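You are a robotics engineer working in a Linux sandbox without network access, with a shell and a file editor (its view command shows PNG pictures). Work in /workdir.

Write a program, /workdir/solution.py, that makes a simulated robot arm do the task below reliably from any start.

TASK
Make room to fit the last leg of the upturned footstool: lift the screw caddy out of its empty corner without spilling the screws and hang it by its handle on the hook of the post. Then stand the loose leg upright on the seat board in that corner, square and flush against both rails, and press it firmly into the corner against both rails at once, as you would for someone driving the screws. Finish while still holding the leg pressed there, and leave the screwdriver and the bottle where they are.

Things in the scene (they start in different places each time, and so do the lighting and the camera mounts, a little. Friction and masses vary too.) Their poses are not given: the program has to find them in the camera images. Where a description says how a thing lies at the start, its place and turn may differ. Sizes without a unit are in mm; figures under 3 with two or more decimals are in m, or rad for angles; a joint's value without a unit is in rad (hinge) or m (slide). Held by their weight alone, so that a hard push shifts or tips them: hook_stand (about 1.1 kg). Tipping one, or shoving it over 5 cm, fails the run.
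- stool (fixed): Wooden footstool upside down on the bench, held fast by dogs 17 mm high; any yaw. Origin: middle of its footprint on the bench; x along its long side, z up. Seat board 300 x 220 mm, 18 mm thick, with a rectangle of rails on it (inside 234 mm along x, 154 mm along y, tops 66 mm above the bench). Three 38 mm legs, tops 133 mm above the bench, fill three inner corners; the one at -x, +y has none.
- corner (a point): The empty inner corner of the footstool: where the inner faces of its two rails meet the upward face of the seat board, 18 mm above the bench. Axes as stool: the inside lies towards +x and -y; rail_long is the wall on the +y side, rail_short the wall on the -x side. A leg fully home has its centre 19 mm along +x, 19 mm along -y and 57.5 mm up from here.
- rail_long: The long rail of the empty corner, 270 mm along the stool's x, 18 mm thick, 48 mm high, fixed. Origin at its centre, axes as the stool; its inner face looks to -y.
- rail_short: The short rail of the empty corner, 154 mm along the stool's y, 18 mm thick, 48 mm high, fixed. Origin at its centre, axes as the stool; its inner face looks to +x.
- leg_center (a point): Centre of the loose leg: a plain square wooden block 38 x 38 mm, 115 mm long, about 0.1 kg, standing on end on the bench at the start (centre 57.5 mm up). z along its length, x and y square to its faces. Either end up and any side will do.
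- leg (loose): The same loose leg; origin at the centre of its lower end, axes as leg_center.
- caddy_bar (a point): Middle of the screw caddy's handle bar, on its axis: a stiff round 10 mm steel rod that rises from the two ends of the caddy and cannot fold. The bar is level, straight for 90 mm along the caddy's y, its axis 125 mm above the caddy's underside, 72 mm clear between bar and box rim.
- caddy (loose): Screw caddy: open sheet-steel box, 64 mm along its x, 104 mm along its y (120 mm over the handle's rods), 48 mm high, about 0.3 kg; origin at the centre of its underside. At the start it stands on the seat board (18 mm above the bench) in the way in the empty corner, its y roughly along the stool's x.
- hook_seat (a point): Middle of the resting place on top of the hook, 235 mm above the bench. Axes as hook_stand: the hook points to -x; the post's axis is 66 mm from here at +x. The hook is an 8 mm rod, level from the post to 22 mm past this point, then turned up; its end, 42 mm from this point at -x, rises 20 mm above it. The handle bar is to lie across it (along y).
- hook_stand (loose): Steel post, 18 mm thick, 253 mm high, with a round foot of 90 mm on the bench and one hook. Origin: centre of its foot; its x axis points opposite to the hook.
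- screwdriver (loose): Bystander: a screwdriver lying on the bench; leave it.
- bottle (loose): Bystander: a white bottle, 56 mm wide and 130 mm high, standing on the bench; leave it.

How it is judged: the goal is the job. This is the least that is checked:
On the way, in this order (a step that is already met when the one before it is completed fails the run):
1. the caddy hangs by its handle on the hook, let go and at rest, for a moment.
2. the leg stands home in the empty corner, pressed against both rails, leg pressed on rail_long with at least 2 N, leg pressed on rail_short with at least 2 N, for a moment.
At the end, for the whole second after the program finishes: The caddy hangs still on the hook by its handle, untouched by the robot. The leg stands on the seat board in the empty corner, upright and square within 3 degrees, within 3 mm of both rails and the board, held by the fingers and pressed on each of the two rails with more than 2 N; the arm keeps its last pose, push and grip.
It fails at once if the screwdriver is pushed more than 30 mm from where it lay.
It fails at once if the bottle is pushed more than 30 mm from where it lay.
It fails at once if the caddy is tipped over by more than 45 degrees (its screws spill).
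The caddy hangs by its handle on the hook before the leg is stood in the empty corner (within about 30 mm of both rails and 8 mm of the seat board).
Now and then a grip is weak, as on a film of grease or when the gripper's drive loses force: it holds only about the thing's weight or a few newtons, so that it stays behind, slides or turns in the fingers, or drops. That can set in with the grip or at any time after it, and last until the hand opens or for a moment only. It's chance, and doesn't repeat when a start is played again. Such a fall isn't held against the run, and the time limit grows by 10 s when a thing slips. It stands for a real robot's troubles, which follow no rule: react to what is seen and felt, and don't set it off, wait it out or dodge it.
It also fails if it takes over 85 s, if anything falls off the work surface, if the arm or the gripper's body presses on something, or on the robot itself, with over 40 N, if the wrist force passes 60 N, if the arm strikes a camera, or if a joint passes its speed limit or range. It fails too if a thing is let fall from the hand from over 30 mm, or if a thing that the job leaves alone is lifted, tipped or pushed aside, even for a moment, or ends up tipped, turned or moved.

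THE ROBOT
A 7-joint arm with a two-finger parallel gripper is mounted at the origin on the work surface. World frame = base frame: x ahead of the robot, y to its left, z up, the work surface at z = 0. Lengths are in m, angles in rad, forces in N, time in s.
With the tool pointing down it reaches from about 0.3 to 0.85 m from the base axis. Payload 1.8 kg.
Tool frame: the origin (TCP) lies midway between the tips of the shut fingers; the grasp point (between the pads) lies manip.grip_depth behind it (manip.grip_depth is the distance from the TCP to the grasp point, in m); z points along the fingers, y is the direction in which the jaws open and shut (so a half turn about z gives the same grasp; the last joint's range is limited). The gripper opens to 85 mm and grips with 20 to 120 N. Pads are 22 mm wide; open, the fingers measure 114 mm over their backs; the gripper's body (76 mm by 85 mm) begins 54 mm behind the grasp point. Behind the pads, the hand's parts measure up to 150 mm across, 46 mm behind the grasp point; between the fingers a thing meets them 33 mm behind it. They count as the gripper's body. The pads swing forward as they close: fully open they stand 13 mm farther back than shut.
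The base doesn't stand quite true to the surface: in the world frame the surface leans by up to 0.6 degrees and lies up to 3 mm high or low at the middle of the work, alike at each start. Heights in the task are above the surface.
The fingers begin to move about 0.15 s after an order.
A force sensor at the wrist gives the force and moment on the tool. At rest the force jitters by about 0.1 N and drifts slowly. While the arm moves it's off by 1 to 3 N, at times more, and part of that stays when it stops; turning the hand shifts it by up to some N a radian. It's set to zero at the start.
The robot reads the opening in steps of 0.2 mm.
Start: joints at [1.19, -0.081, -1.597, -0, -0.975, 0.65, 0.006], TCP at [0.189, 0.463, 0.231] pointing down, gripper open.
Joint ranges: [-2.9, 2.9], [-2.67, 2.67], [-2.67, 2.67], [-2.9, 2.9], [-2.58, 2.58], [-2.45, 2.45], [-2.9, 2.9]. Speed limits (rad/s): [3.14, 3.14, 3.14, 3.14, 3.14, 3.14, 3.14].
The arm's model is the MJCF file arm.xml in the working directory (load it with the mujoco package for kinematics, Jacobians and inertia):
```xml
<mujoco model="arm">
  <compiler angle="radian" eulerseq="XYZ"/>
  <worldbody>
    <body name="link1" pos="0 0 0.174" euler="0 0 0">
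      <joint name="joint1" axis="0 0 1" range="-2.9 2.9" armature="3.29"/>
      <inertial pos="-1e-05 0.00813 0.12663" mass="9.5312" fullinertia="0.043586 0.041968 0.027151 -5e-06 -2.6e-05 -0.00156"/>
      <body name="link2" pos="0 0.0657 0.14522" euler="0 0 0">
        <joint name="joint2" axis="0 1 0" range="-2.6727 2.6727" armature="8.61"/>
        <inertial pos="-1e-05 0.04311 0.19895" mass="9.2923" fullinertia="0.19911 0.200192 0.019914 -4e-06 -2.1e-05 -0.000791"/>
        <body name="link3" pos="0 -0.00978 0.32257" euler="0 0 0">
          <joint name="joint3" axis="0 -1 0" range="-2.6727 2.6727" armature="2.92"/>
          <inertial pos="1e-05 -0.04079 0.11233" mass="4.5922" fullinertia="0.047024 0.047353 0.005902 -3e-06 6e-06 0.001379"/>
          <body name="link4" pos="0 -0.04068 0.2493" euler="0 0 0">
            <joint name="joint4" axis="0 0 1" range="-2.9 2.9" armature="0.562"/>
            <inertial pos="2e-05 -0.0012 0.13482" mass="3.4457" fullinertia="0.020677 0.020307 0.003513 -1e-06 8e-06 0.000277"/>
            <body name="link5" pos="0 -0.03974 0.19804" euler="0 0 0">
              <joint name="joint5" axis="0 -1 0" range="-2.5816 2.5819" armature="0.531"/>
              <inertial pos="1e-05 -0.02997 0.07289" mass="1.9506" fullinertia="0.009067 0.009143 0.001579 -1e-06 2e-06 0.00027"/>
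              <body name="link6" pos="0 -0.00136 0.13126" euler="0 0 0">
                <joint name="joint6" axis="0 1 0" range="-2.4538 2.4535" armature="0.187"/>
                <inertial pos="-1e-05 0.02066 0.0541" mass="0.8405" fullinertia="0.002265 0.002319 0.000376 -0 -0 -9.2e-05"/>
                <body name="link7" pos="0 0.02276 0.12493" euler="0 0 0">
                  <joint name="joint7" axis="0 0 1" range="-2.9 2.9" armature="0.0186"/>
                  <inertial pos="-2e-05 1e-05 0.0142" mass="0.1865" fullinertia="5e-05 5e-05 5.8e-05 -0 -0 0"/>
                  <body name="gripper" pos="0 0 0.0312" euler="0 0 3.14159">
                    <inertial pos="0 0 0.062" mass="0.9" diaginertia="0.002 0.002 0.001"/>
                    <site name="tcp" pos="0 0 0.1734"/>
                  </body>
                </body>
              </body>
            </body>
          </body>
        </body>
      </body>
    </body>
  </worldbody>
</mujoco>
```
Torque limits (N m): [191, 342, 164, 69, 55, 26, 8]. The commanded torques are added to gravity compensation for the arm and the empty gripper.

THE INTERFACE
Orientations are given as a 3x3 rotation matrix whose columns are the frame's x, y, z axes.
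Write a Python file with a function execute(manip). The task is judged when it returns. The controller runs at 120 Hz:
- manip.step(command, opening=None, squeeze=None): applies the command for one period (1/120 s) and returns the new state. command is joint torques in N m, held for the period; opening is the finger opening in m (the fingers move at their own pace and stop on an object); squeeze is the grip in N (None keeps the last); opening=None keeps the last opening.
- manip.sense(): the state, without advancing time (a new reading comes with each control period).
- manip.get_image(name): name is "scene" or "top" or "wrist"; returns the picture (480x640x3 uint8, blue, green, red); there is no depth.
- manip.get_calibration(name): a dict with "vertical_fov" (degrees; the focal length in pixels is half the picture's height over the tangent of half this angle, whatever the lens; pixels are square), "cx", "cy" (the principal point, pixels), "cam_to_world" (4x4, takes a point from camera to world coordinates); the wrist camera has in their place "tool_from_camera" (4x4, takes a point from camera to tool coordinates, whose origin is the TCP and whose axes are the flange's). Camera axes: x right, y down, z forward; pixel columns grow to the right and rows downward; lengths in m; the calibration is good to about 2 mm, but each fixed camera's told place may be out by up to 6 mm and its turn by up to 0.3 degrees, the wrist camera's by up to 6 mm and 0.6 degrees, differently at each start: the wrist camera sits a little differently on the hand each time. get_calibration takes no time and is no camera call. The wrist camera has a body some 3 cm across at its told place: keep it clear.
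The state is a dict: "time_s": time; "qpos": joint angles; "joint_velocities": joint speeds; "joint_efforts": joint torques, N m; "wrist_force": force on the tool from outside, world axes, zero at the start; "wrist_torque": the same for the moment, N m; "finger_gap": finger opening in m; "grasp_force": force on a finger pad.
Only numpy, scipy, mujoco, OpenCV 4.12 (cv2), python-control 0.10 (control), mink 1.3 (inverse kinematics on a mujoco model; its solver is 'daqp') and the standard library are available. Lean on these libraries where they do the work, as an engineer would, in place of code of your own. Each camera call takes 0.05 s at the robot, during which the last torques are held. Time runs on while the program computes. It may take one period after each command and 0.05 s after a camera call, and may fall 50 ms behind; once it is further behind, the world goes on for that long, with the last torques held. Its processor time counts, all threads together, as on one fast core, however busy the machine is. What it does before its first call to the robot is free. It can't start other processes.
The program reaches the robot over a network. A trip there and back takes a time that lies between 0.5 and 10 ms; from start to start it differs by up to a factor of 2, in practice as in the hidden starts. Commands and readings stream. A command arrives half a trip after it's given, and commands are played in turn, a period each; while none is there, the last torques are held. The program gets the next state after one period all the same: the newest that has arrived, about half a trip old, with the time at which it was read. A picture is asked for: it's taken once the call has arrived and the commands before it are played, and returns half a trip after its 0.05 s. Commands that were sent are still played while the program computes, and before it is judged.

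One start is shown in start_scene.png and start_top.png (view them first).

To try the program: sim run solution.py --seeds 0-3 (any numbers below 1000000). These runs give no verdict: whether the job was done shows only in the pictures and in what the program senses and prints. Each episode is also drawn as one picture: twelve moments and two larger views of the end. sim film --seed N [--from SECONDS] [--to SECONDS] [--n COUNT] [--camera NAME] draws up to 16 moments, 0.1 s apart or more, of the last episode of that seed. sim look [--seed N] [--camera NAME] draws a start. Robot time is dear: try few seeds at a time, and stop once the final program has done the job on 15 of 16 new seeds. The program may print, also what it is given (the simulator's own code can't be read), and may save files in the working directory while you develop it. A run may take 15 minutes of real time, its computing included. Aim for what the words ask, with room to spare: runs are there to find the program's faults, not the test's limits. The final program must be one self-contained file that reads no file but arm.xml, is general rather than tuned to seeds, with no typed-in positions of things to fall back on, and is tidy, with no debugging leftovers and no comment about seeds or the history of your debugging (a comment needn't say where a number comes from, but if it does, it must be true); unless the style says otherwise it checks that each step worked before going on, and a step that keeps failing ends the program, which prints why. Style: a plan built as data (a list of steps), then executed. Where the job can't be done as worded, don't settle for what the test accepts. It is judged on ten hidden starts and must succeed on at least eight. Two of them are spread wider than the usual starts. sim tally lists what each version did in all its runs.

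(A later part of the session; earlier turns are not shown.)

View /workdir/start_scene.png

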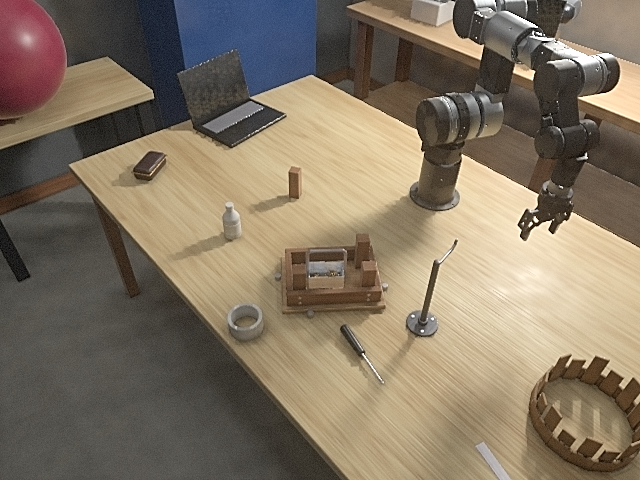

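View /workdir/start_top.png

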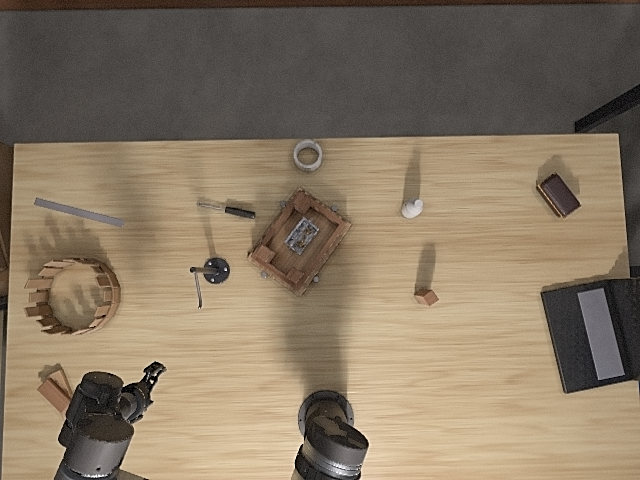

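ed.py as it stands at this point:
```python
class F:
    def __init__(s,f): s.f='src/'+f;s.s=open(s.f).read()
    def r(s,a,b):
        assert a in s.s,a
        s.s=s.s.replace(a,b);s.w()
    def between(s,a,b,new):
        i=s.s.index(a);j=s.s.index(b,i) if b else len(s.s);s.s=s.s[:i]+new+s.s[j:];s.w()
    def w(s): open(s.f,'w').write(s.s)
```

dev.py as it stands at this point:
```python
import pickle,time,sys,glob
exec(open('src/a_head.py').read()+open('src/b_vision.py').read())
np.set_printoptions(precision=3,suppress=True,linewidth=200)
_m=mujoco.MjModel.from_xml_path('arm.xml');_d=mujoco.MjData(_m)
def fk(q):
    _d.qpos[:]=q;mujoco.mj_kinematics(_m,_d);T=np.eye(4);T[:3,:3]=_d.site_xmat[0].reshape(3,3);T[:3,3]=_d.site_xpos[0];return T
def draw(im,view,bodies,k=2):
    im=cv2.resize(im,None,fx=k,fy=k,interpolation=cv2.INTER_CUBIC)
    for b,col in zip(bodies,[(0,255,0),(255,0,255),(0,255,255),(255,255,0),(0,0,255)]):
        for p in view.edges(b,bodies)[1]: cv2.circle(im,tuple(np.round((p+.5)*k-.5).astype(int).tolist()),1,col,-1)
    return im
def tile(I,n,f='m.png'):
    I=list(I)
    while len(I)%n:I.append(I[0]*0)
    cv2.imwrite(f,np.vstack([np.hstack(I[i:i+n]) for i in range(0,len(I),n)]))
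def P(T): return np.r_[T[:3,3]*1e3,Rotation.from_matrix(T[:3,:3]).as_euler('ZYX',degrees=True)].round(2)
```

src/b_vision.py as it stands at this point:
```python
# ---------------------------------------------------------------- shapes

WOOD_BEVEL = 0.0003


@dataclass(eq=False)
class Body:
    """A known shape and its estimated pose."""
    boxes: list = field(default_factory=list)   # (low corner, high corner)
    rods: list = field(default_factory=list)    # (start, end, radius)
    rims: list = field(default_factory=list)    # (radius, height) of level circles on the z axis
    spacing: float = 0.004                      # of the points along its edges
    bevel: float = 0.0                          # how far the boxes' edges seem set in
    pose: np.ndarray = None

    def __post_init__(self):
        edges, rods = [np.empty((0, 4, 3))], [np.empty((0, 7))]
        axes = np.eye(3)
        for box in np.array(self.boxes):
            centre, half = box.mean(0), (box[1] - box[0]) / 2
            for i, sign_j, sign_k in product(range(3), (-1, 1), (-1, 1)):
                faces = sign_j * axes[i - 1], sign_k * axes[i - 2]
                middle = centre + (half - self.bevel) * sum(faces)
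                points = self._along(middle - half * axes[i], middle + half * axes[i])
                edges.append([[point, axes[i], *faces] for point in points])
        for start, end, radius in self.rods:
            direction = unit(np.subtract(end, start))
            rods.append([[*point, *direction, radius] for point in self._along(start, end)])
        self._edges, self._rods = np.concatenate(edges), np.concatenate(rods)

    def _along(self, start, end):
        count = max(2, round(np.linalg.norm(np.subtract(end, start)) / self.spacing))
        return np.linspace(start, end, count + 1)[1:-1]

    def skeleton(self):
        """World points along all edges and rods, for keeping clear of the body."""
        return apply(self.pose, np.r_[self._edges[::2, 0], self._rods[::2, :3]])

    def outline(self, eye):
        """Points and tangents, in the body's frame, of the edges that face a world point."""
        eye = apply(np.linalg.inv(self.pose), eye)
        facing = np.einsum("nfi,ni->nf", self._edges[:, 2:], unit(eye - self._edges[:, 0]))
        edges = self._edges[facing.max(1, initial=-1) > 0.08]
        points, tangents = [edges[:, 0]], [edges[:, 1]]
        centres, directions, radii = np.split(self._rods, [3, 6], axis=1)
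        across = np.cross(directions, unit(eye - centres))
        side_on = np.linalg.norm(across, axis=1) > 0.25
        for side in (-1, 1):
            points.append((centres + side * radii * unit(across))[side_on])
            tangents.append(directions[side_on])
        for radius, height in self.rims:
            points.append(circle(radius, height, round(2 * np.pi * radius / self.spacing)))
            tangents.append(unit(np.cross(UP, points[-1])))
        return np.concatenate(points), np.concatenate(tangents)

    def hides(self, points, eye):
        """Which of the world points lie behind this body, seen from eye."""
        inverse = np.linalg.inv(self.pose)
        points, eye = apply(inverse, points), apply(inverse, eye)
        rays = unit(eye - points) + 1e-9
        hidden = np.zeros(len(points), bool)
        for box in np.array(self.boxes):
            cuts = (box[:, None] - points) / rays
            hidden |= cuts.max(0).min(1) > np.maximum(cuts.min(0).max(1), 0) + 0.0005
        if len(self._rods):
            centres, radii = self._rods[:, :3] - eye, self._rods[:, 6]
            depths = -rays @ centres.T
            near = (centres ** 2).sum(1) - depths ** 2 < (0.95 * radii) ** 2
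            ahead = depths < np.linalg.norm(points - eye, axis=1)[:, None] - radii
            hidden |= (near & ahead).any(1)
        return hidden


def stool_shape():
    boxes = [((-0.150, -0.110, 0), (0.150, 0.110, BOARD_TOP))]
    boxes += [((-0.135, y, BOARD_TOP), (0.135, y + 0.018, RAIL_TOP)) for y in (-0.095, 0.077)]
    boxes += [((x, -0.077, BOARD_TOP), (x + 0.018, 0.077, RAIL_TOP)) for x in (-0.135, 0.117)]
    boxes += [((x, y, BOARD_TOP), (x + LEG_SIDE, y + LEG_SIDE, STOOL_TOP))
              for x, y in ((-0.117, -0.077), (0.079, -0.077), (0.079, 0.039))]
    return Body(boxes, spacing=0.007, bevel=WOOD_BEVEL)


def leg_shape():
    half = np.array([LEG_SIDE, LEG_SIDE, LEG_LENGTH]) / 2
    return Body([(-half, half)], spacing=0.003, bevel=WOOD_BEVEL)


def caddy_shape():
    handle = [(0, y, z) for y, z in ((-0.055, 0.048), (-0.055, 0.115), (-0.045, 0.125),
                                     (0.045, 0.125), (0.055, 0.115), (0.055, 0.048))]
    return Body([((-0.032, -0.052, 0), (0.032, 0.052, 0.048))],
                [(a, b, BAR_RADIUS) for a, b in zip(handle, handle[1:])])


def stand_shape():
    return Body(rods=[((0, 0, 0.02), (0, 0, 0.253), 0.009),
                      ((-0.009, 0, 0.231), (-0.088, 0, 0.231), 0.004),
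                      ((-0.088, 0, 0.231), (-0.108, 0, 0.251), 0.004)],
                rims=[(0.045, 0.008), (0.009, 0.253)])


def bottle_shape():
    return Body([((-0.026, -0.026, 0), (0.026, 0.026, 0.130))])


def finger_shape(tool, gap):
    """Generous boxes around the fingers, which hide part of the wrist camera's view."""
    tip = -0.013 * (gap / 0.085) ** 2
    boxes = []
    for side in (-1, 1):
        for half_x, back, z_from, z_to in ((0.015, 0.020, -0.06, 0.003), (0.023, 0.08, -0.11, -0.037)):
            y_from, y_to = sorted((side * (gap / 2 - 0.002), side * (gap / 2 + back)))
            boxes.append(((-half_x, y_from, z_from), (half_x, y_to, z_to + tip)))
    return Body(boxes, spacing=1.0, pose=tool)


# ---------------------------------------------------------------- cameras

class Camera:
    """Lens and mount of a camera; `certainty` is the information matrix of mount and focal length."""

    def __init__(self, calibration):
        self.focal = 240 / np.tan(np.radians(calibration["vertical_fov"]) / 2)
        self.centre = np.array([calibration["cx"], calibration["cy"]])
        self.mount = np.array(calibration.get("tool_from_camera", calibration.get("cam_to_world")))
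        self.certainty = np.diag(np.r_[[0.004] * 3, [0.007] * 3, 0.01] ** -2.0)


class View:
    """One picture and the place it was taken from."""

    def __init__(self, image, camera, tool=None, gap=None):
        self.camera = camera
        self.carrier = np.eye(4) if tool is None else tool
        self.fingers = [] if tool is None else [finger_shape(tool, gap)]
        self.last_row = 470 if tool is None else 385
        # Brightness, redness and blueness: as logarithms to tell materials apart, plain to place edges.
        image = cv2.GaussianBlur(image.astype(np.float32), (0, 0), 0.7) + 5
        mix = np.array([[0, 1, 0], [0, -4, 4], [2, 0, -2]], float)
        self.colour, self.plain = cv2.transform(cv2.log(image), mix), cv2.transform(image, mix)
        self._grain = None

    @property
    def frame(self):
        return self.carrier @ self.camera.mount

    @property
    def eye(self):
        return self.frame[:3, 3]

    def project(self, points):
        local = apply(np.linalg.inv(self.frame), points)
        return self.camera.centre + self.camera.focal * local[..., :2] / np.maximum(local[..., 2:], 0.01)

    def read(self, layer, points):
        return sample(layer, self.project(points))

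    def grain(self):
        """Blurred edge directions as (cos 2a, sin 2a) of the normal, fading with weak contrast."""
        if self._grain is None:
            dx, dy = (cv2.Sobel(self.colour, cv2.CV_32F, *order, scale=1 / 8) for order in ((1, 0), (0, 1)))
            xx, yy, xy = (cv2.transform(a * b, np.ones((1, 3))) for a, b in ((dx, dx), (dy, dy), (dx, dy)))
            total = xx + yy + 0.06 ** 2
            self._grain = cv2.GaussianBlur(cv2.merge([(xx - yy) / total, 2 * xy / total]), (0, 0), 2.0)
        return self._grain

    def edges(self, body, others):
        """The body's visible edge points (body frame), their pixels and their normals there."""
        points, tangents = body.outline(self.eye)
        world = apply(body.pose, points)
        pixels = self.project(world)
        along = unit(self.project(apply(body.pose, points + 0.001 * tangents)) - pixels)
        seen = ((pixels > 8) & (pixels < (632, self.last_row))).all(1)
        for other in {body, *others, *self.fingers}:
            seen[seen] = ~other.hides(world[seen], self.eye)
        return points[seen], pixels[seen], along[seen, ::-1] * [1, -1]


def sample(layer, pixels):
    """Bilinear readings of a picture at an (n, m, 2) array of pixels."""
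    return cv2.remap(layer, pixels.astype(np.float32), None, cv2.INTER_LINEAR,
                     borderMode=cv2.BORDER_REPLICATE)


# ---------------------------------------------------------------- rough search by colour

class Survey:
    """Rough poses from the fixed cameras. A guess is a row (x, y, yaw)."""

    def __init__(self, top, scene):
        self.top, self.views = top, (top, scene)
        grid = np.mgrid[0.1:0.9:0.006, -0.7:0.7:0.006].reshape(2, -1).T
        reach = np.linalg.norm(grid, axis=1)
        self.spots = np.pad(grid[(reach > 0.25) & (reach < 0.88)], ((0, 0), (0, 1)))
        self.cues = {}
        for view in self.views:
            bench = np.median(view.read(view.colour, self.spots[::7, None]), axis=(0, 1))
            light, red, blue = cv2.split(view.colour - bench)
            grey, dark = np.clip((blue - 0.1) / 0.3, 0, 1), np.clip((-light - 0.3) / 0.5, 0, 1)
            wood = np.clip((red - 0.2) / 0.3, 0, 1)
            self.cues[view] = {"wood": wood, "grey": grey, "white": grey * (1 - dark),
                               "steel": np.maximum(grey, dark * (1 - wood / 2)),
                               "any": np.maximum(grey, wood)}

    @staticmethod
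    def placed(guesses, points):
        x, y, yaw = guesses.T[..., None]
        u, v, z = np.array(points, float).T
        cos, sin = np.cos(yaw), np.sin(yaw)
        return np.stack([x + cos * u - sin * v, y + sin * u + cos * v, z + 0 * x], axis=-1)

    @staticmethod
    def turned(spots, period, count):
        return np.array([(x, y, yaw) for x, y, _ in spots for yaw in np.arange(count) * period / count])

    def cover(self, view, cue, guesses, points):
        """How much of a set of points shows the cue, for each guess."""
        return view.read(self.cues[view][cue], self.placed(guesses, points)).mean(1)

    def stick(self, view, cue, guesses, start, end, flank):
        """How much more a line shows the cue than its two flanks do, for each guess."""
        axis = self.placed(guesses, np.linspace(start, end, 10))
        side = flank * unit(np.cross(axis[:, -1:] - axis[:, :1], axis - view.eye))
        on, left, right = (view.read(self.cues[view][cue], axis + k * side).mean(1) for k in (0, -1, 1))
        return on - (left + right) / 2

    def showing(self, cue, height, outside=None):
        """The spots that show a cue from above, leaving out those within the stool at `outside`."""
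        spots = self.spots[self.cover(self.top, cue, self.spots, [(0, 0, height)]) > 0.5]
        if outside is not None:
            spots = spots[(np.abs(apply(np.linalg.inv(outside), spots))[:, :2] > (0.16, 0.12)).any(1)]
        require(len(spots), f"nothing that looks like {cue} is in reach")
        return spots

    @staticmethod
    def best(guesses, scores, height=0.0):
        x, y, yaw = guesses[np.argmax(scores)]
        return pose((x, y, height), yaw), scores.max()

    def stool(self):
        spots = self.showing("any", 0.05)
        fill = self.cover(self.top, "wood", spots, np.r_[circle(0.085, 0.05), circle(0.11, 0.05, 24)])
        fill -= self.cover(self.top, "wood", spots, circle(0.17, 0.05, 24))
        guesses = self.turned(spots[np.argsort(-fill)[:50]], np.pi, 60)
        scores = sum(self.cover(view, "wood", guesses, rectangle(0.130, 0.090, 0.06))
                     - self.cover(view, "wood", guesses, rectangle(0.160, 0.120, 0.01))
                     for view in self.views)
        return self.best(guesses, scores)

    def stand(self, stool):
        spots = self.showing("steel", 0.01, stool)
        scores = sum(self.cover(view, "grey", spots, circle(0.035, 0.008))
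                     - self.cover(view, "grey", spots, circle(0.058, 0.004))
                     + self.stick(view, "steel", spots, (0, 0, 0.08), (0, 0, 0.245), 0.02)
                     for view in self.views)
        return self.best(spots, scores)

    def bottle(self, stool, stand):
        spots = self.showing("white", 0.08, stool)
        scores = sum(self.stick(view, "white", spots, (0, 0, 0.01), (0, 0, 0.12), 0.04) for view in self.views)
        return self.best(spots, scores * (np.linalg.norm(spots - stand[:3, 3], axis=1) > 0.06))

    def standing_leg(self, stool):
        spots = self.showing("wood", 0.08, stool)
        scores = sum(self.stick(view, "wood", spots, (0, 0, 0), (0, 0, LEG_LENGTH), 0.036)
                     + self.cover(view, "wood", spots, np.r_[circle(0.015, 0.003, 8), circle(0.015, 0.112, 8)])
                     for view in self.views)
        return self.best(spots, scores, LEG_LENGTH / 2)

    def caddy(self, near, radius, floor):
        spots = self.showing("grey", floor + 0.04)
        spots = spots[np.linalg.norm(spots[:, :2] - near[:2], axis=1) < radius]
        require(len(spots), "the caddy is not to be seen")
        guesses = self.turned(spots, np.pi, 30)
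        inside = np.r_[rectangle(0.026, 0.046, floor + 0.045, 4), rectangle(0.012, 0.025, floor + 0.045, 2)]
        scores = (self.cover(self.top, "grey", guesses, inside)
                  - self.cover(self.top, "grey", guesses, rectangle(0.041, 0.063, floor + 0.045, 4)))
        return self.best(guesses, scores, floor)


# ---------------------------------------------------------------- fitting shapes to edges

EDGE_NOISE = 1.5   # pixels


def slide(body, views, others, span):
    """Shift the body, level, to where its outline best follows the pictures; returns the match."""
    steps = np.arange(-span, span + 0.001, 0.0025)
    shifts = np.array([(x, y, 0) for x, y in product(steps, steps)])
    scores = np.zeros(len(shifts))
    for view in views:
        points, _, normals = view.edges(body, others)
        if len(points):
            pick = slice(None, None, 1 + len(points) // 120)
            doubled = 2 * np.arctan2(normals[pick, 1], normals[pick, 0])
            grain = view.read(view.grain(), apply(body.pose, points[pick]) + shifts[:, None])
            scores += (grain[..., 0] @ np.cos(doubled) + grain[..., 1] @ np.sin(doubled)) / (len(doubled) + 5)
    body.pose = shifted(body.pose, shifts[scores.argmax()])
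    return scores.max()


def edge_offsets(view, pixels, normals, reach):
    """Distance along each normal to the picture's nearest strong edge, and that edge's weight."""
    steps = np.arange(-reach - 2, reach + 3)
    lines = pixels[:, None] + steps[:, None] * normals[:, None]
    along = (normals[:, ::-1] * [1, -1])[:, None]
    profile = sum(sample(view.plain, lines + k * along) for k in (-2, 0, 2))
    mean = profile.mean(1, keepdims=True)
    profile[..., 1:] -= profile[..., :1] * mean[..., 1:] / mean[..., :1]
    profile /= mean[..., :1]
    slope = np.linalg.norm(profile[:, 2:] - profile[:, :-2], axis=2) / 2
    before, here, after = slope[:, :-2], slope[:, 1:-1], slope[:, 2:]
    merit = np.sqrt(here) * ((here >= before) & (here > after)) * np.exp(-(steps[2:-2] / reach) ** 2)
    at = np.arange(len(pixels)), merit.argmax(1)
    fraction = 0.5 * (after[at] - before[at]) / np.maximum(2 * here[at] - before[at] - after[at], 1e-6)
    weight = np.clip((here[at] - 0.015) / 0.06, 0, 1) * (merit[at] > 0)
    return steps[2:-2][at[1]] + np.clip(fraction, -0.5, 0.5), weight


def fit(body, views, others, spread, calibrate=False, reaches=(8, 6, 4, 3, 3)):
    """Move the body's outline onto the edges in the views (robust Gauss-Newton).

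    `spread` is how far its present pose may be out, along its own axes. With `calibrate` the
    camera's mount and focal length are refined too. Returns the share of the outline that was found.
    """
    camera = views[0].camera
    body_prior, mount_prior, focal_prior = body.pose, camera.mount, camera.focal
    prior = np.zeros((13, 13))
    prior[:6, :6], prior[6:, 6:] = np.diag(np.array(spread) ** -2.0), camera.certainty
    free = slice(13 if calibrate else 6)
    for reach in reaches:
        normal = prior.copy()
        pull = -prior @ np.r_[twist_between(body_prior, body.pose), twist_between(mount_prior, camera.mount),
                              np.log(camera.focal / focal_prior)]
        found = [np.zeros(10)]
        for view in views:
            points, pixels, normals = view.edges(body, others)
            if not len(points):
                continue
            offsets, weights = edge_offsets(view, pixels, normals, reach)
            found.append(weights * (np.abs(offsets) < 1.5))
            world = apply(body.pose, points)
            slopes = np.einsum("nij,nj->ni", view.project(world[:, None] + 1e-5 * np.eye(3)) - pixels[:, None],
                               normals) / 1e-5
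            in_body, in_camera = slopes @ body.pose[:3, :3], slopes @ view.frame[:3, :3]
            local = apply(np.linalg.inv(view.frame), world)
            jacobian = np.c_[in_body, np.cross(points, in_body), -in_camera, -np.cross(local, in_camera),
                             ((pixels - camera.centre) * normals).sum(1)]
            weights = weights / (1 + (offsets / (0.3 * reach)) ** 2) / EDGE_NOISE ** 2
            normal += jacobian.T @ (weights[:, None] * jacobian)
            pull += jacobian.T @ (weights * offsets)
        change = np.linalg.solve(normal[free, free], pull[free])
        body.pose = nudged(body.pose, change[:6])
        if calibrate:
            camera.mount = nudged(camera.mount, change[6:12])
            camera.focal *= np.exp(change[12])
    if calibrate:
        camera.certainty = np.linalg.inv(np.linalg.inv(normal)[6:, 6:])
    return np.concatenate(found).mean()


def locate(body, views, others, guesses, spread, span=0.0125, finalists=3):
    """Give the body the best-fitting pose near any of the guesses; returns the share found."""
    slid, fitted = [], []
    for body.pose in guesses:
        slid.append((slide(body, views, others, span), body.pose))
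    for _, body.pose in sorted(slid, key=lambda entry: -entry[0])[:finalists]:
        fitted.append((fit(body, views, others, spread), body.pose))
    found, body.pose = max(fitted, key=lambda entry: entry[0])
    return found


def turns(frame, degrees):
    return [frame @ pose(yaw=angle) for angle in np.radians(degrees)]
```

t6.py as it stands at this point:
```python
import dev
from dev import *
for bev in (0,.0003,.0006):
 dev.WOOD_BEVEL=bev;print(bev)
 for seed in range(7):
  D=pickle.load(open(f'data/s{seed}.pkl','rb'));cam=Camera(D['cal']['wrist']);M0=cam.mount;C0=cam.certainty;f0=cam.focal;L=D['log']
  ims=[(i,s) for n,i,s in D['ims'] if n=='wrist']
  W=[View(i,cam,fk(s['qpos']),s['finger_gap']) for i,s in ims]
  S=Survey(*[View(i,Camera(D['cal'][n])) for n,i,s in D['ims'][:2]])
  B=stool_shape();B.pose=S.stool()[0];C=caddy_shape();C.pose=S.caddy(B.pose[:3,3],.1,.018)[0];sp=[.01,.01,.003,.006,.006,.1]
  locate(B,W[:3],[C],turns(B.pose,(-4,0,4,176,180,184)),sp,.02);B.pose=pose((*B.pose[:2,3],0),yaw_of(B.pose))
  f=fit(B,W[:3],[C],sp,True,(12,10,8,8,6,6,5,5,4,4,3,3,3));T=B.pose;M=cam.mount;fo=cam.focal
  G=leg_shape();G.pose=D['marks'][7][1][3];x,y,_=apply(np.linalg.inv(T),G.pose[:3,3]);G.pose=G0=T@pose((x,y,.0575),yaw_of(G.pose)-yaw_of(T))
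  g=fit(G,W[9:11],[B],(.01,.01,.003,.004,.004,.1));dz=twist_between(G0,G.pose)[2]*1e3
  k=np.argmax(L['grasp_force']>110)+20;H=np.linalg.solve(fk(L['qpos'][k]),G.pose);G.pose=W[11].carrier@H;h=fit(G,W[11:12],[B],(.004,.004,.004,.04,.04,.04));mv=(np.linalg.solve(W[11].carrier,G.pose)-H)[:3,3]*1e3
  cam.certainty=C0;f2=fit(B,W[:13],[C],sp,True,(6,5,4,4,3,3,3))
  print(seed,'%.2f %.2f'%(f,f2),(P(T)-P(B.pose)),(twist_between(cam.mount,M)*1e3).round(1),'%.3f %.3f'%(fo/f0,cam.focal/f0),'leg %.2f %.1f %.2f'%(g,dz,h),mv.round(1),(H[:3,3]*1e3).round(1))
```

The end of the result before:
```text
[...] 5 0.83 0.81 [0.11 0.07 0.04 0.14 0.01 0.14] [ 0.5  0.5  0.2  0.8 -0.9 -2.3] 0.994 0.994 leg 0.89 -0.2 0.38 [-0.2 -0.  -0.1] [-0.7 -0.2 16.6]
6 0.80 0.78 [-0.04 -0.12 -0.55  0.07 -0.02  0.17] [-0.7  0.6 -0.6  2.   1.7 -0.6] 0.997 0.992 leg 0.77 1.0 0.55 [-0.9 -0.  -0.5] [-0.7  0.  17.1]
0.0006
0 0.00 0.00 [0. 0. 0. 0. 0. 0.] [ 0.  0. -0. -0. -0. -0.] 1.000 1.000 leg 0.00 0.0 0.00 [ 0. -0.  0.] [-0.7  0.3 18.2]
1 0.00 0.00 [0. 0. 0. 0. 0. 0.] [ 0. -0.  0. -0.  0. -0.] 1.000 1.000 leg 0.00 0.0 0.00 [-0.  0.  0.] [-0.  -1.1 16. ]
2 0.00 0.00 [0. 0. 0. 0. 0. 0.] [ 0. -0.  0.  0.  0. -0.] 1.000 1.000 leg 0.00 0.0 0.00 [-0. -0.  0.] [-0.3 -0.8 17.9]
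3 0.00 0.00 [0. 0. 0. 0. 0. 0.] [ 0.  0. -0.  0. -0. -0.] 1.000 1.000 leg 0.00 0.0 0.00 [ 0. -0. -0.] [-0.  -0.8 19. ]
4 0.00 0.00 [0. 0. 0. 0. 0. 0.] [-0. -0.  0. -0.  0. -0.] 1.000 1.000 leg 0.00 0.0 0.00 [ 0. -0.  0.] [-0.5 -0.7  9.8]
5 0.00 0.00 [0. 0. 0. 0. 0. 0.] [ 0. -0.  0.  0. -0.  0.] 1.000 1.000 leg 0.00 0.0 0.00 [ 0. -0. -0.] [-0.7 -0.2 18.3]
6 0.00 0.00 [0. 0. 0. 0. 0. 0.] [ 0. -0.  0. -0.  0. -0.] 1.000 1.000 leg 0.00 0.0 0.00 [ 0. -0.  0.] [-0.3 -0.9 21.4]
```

```bash
cd /workdir; python - <<'E'
from ed import F
f=F('b_vision.py')
f.r("cuts = (box[:, None] - points) / rays","cuts = ((box + [[self.bevel], [-self.bevel]])[:, None] - points) / rays")
f.r("calibrate=False, reaches=(8, 6, 4, 3, 3)):","calibrate=False, reaches=(8, 6, 4, 3, 3), apparent=None):")
f.r("refined too. Returns the share of the outline that was found.","refined too. `apparent` maps a view to the pose at which to\n    look for its edges, where that is not the body's. Returns the share of the outline that was found.")
f.r('''            offsets, weights = edge_offsets(view, pixels, normals, reach)
''','''            expected = view.project(apply(apparent[view], points)) if apparent else pixels
            offsets, weights = edge_offsets(view, expected, normals, reach)
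            doubt = 1 + (offsets / (0.3 * reach)) ** 2
            offsets += ((expected - pixels) * normals).sum(1)
''')
f.r("weights / (1 + (offsets / (0.3 * reach)) ** 2) /","weights / doubt /")
s=open('t6.py').read()
s=s.replace("B.pose=pose((*B.pose[:2,3],0),yaw_of(B.pose))\n","""T=pose((*B.pose[:2,3],0),yaw_of(B.pose));ap={}
  for w in W[:3]: locate(B,[w],[C],turns(T,(-1,0,1)),(.01,.01,.01,.02,.02,.1));ap[w]=B.pose
  B.pose=T;fit(B,W[:3],[C],sp,True,(3,3),ap);cam.certainty=C0
""").replace("(12,10,8,8,6,6,5,5,4,4,3,3,3)","(4,3,3,3)").replace("(0,.0003,.0006)","(0,.0003,.0005)")
open('t6.py','w').write(s)
E
python t6.py
```

```text
0
0 0.85 0.84 [ 0.03 -0.07  1.69 -0.27  0.36  0.15] [ 0.9 -0.7  1.4 -2.  -2.8  3.8] 1.001 1.010 leg 0.65 -0.7 0.89 [-1.1  0.9  3.2] [ 0.1 -0.3 15.2]
1 0.49 0.65 [-0.56 -0.16 -1.99  0.68 -0.42  0.58] [-5.7 -1.  -2.8  1.9 18.6 -7.5] 1.003 0.985 leg 0.59 -2.5 0.84 [-5.2 -2.4  9.9] [ 1.   1.1 17.9]
2 0.47 0.69 [ 1.32 -0.44 -1.65  0.11  0.19  1.4 ] [  1.9  -2.8  -4.7   2.3  -8.4 -10.2] 1.003 0.992 leg 0.62 7.7 0.49 [-1.7  1.6  5. ] [ 2.7  0.  14.9]
3 0.80 0.76 [-0.2   0.09  0.49  0.12  0.27  0.06] [ 3.5 -1.9 -0.3 -4.9 -7.6 -3.8] 1.000 1.004 leg 0.66 2.5 0.43 [0.7 2.1 1.1] [ 0.3 -0.5 16.1]
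4 0.75 0.73 [ 0.12 -0.41  0.37 -0.25 -0.06  0.29] [ 2.3 -2.7 -1.4 -6.  -6.1  4.6] 1.002 1.002 leg 0.65 -4.5 0.89 [0.1 2.3 1. ] [-0.1 -0.3 16.9]
5 0.59 0.74 [ 0.03  0.27  0.7  -0.28 -0.02  0.06] [ 0.7  1.7  1.3  0.9 -2.7  2. ] 0.991 0.995 leg 0.70 -0.8 0.88 [-3.3  0.3  7.6] [-1.9  0.2 17. ]
6 0.80 0.76 [-0.03  0.07  0.34 -0.09  0.13 -0.11] [-2.1  0.8  0.8  2.   4.2  3. ] 0.989 0.991 leg 0.67 0.1 0.90 [-3.5 -0.4  7.6] [-0.3 -1.4 17.2]
0.0003
0 0.85 0.85 [ 0.14  0.02  0.86 -0.4   0.28  0.  ] [ 1.3 -1.3 -0.2 -2.3 -4.1  7. ] 1.003 1.006 leg 0.83 -0.2 0.87 [-0.1  0.8  0.2] [ 0.6 -0.8 14.4]
1 0.46 0.68 [-0.12  0.04 -0.89  0.32 -0.28  0.61] [-4.3 -2.1 -2.7  1.5 14.9 -0.2] 1.008 0.992 leg 0.83 -4.1 0.86 [-2.6 -3.4  6.7] [ 0.9  2.2 18.9]
2 0.46 0.75 [ 1.34 -0.74 -1.89 -0.03  0.05  1.36] [  3.   -1.8  -3.8   4.8 -11.   -8.4] 1.004 0.995 leg 0.74 7.8 0.87 [-1.5  1.8  4. ] [ 2.6 -0.4 14.7]
3 0.80 0.76 [-0.04 -0.09  0.74  0.02  0.15 -0.08] [ 2.5 -1.5 -0.8 -4.1 -5.6 -1.6] 0.998 0.999 leg 0.86 1.9 0.86 [0.3 2.3 2.7] [ 0.4 -0.6 15. ]
4 0.75 0.74 [ 0.21 -0.41  0.19 -0.28 -0.02  0.3 ] [ 2.  -3.1 -1.5 -6.5 -5.5  5.9] 1.001 0.999 leg 0.67 -3.8 0.89 [1.  1.9 0.2] [-0.1 -0.6 16.2]
5 0.60 0.76 [ 0.24  0.13  0.07 -0.18 -0.02  0.19] [ 0.4  0.2  0.1 -1.6 -1.8  1.1] 0.995 0.995 leg 0.87 -0.4 0.86 [-1.3  0.1  2.4] [-1.2 -0.3 16.9]
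6 0.81 0.78 [-0.05  0.    0.54  0.03  0.1  -0.13] [-1.8  0.4  1.2  0.9  4.   1.1] 0.988 0.992 leg 0.83 0.1 0.89 [-2.5 -0.2  6.1] [ 0.1 -1.2 16.9]
0.0005
0 0.82 0.84 [ 0.2   0.02  0.9  -0.56  0.18 -0.04] [ 1.3 -1.6 -0.  -2.5 -4.8 10.3] 0.999 1.002 leg 0.84 0.0 0.88 [ 0.6  0.7 -0.1] [ 0.8 -1.2 13.6]
1 0.46 0.63 [ 0.04 -0.09 -0.67  0.17 -0.03  0.87] [-1.3 -2.3 -2.2  1.   7.3  0.7] 1.009 0.998 leg 0.88 -3.2 0.82 [-1.5 -3.5  4.3] [ 1.4  2.3 17.3]
2 0.47 0.75 [ 1.49 -1.2  -1.9  -0.25  0.    1.28] [ 2.5  0.1 -2.8  8.4 -9.2 -6.7] 1.004 0.995 leg 0.85 7.4 0.85 [-1.5  2.   3.2] [ 1.9 -1.1 14.6]
3 0.79 0.77 [ 0.06 -0.09  0.57 -0.03  0.05 -0.12] [ 2.3 -1.5 -1.4 -3.9 -5.3 -0.6] 0.997 0.995 leg 0.92 1.9 0.89 [0.6 2.1 2.6] [ 0.6 -0.7 14.2]
4 0.75 0.73 [ 0.25 -0.46  0.06 -0.31 -0.04  0.33] [ 2.1 -3.2 -1.7 -6.5 -5.8  6.5] 1.001 0.998 leg 0.67 -3.1 0.90 [ 1.9  1.7 -3.6] [-0.2 -0.6 15.4]
5 0.58 0.76 [ 0.42  0.25 -0.3  -0.31  0.04  0.26] [ 0.6 -0.4 -0.5 -2.2 -2.9  3.3] 0.996 0.993 leg 0.88 -0.3 0.89 [-0.5  0.7  1.6] [-0.9 -0.6 16.5]
6 0.80 0.78 [-0.08 -0.04  0.38  0.05  0.09 -0.18] [-2.   0.1  1.4  0.8  4.6  0.8] 0.988 0.991 leg 0.85 -0.0 0.90 [-1.6 -0.4  1.7] [ 0.3 -1.2 16.8]
```

```bash
cd /workdir; cat > t7.py <<'E'
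from dev import *
out=[]
for seed in (1,2,5):
  D=pickle.load(open(f'data/s{seed}.pkl','rb'));cam=Camera(D['cal']['wrist']);M0=cam.mount;C0=cam.certainty;f0=cam.focal;L=D['log']
  ims=[(i,s) for n,i,s in D['ims'] if n=='wrist']
  W=[View(i,cam,fk(s['qpos']),s['finger_gap']) for i,s in ims]
  B=stool_shape();T=D['marks'][0][1][0];C=caddy_shape();C.pose=D['marks'][2][1][1];sp=[.01,.01,.003,.006,.006,.1]
  for w,(i,s) in zip(W[:3],ims):
    f=locate(B,[w],[C],turns(T,(-1,0,1)),(.01,.01,.01,.02,.02,.1));a=P(B.pose);g=fit(B,[w],[C],(.01,.01,.01,.02,.02,.1),reaches=[6]*5+[4]*5+[3]*5)
    k=np.searchsorted(L['time_s'],s['time_s']);print(seed,round(f,2),a,round(g,2),P(B.pose),((L['qpos'][k+1]-L['qpos'][k])*1e3).round(1))
    if seed<5:out.append(draw(i,w,[B,C],2)[:720,200:1180])
tile(out,2)
E
python t7.py
```

View /workdir/m.png

```text
1 0.63 [573.11  14.6    0.86 -18.34   0.15   0.26] 0.62 [573.09  14.45   0.88 -18.24   0.1    0.12] [-0.  0. -0.  0. -0. -0.  0.]
1 0.63 [574.41  21.66   0.77 -18.13   0.22   0.83] 0.62 [573.98  21.54   0.81 -18.17   0.48   0.7 ] [-0.  0. -0. -0. -0.  0. -0.]
1 0.57 [580.73  20.92   0.7  -18.41   0.41   0.92] 0.57 [580.81  20.86   0.87 -18.41   0.44   0.9 ] [ 0.  0. -0.  0. -0.  0.  0.]
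2 0.72 [560.3   29.49   0.36  33.05  -0.52   0.23] 0.72 [560.38  29.5    0.33  33.07  -0.57   0.2 ] [ 0.  0. -0.  0.  0. -0. -0.]
2 0.72 [555.4   28.73   2.23  33.35   0.01  -1.42] 0.72 [555.48  27.93   2.24  33.16   0.42  -2.62] [-0.  0. -0. -0.  0. -0.  0.]
2 0.72 [553.28  37.7    0.12  33.23   0.42   0.52] 0.71 [553.25  37.73   0.08  33.25   0.46   0.61] [ 0.  0. -0.  0. -0.  0.  0.]
5 0.62 [546.08  96.46  -1.11 102.67  -0.33  -0.15] 0.6 [546.25  96.42  -1.29 102.74  -0.18  -0.36] [ 0.  0. -0.  0.  0. -0. -0.]
5 0.74 [548.51  88.93  -2.22 102.79   0.24  -0.14] 0.74 [548.5   89.    -2.27 102.87   0.36  -0.18] [-0. -0. -0. -0. -0.  0.  0.]
5 0.74 [541.89  87.39  -1.81 102.68  -0.82   0.08] 0.72 [541.87  87.42  -1.85 102.66  -0.91   0.08] [ 0.  0. -0.  0.  0.  0.  0.]
```

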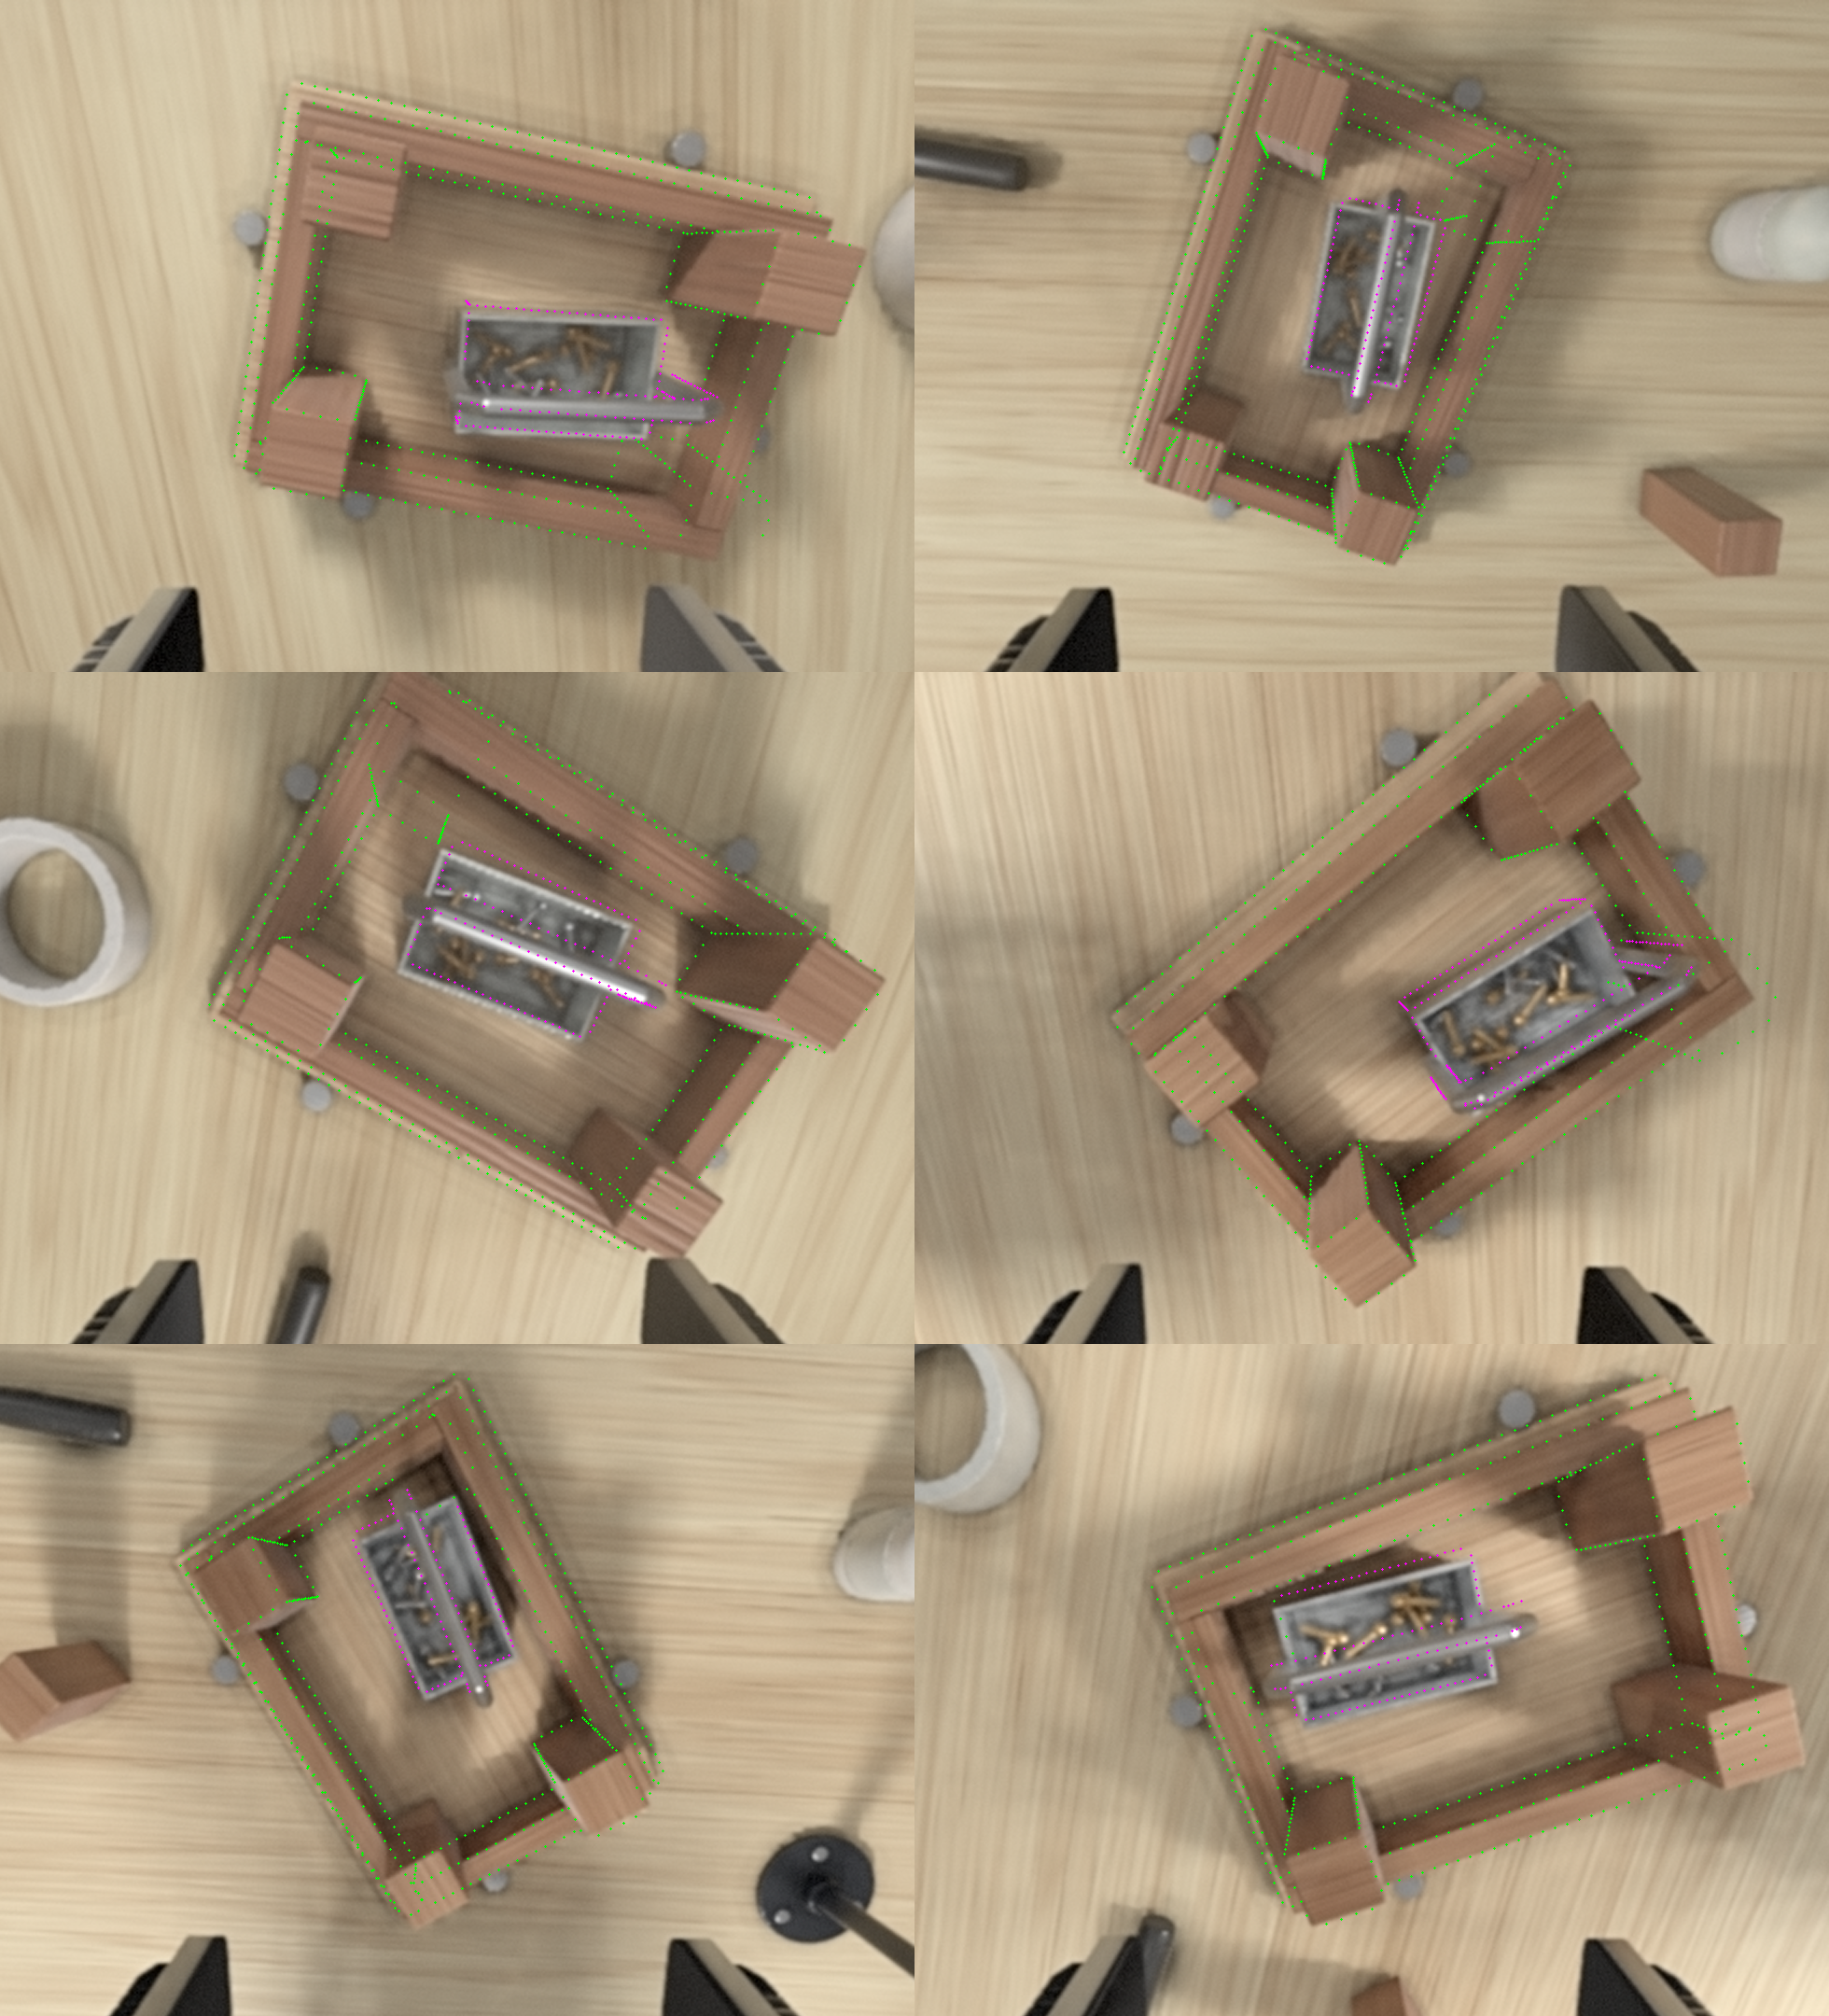

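```bash
cd /workdir; cat >> src/b_vision.py <<'E'


def calibrate_on_stool(stool, views, others):
    """Fit the roughly placed stool and the camera together; returns the share of the outline found."""
    camera, rough = views[0].camera, stool.pose
    spread = (0.02, 0.02, 0.003, 0.006, 0.006, 0.1)
    apparent, leg, evidence = {}, leg_shape(), np.zeros(2)
    for view in views:
        locate(stool, [view], others, turns(rough, range(-6, 7, 2)), spread, 0.03, 2)
        apparent[view] = stool.pose
        # Turned end for end, the stool differs only in which of two corners has a leg.
        for way, stool.pose in enumerate(turns(stool.pose, (0, 180))):
            leg.pose = stool.pose @ pose(LEG_HOME * (-1, -1, 1))
            evidence[way] += fit(leg, [view], [stool, *others], [0.001] * 6, reaches=(3, 3)) / len(views)
    note("ends", evidence)
    require(np.ptp(evidence) > 0.08, "cannot tell which corner of the stool is empty")
    turn = pose(yaw=np.pi * evidence.argmax())
    for view in views:
        stool.pose = apparent[view] @ turn
        fit(stool, [view], others, spread)
        apparent[view] = stool.pose
    stool.pose, told = pose((*stool.pose[:2, 3], 0), yaw_of(stool.pose)), camera.certainty
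    fit(stool, views, others, spread, True, (3, 3), apparent)
    camera.certainty = told
    return fit(stool, views, others, spread, True, (5, 5, 4, 4, 3, 3, 3))
E
cat > t6.py <<'E'
import dev
from dev import *
dev.note=lambda *a:print(*a,end=' ')
for bev in (.0004,):
 dev.WOOD_BEVEL=bev;print(bev)
 for seed in range(7):
  D=pickle.load(open(f'data/s{seed}.pkl','rb'));cam=Camera(D['cal']['wrist']);M0=cam.mount;C0=cam.certainty;f0=cam.focal;L=D['log']
  ims=[(i,s) for n,i,s in D['ims'] if n=='wrist']
  W=[View(i,cam,fk(s['qpos']),s['finger_gap']) for i,s in ims]
  S=Survey(*[View(i,Camera(D['cal'][n])) for n,i,s in D['ims'][:2]])
  B=stool_shape();B.pose=R0=S.stool()[0];C=caddy_shape();C.pose=S.caddy(B.pose[:3,3],.1,.018)[0];sp=[.01,.01,.003,.006,.006,.1]
  t=time.process_time();f=calibrate_on_stool(B,W[:3],[C]);T=B.pose;M=cam.mount;fo=cam.focal;t=time.process_time()-t
  G=leg_shape();G.pose=D['marks'][7][1][3];x,y,_=apply(np.linalg.inv(T),G.pose[:3,3]);G.pose=G0=T@pose((x,y,.0575),yaw_of(G.pose)-yaw_of(T))
  g=fit(G,W[9:11],[B],(.01,.01,.003,.004,.004,.1));dz=twist_between(G0,G.pose)[2]*1e3
  k=np.argmax(L['grasp_force']>110)+20;H=np.linalg.solve(fk(L['qpos'][k]),G.pose);G.pose=W[11].carrier@H;h=fit(G,W[11:12],[B],(.004,.004,.004,.04,.04,.04));mv=(np.linalg.solve(W[11].carrier,G.pose)-H)[:3,3]*1e3
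  cam.certainty=C0;f2=fit(B,W[:13],[C],sp,True,(6,5,4,4,3,3,3))
  print(seed,'%.2fs %.2f %.2f'%(t,f,f2),(P(T)-P(B.pose)),(twist_between(cam.mount,M)*1e3).round(1),'%.3f %.3f'%(fo/f0,cam.focal/f0),'leg %.2f %.1f %.2f'%(g,dz,h),mv.round(1),(H[:3,3]*1e3).round(1))
  print('      rough errs',[((a-b)[:2,3]*1e3).round().tolist() for a,b in((R0,T),(C.pose,D['marks'][2][1][1]),(S.stand(R0)[0],D['marks'][2][1][2]),(S.standing_leg(R0)[0],G0))], T[:3,2])
E
python t6.py
```

```text
0.0004
ends [0.24  0.739] 0 0.33s 0.86 0.85 [ 0.15  0.11  0.55 -0.32  0.2  -0.07] [ 1.1 -0.9 -0.6 -1.8 -3.1  4.7] 1.004 1.004 leg 0.88 -0.7 0.87 [ 0.3  0.4 -0.8] [ 0.2 -0.7 14.7]
      rough errs [[3.0, -5.0], [8.0, -0.0], [3.0, 5.0], [4.0, 5.0]] [ 0.002 -0.011  1.   ]
ends [0.693 0.163] 1 0.40s 0.56 0.71 [ 0.22  0.22  0.2   0.68 -0.12  0.13] [-3.1  2.4  1.3  8.6  9.9 -3.6] 0.990 0.990 leg 0.79 -1.8 0.85 [-3.8 -1.2  7.8] [-0.2  1.1 17.7]
      rough errs [[2.0, 8.0], [0.0, 8.0], [-0.0, 4.0], [-4.0, 3.0]] [ 0.005 -0.01   1.   ]
ends [0.186 0.754] 2 0.35s 0.73 0.75 [ 0.14 -0.44 -0.65  0.47 -0.17  0.41] [ 2.2 -1.4 -1.2 -3.5 -4.6 -8.5] 0.997 0.997 leg 0.86 3.8 0.87 [-0.2  2.4  2.3] [-0.2 -0.4 14. ]
      rough errs [[10.0, 4.0], [10.0, 3.0], [4.0, 3.0], [4.0, 5.0]] [-0.001 -0.001  1.   ]
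ends [0.785 0.248] 3 0.37s 0.78 0.76 [ 0.   -0.03  0.46  0.02  0.07 -0.05] [ 1.4 -0.7 -1.3 -1.9 -3.1 -1. ] 0.999 0.998 leg 0.90 1.4 0.90 [0.  2.  2.7] [ 0.4 -0.9 14.9]
      rough errs [[5.0, 0.0], [6.0, -2.0], [3.0, -1.0], [3.0, 11.0]] [ 0.001 -0.004  1.   ]
ends [0.167 0.66 ] 4 0.36s 0.74 0.73 [ 0.19 -0.31  0.27 -0.34 -0.04  0.24] [ 1.6 -2.7 -1.1 -5.4 -4.7  6.5] 1.000 0.998 leg 0.67 -3.2 0.87 [1.1 1.7 0.2] [-0.3 -0.8 15.7]
      rough errs [[-1.0, -2.0], [-7.0, -0.0], [0.0, 2.0], [-3.0, 5.0]] [-0.002 -0.002  1.   ]
ends [0.301 0.73 ] 5 0.37s 0.79 0.76 [0.05 0.03 0.24 0.24 0.05 0.09] [ 0.1  1.2  0.6  2.1  0.6 -4.2] 0.992 0.994 leg 0.81 -1.0 0.87 [-1.4  0.1  2. ] [-1.2 -0.2 16.8]
      rough errs [[13.0, -0.0], [3.0, 0.0], [1.0, -4.0], [3.0, -4.0]] [-0.002 -0.008  1.   ]
ends [0.334 0.622] 6 0.35s 0.81 0.78 [-0.09 -0.05  0.51  0.09  0.08 -0.14] [-1.4  0.1  1.4  0.4  3.5  0.1] 0.988 0.992 leg 0.85 0.0 0.90 [-1.8 -0.3  2.3] [ 0.1 -0.9 16.8]
      rough errs [[11.0, 7.0], [-6.0, -6.0], [2.0, -3.0], [4.0, 8.0]] [ 0.001 -0.008  1.   ]
```

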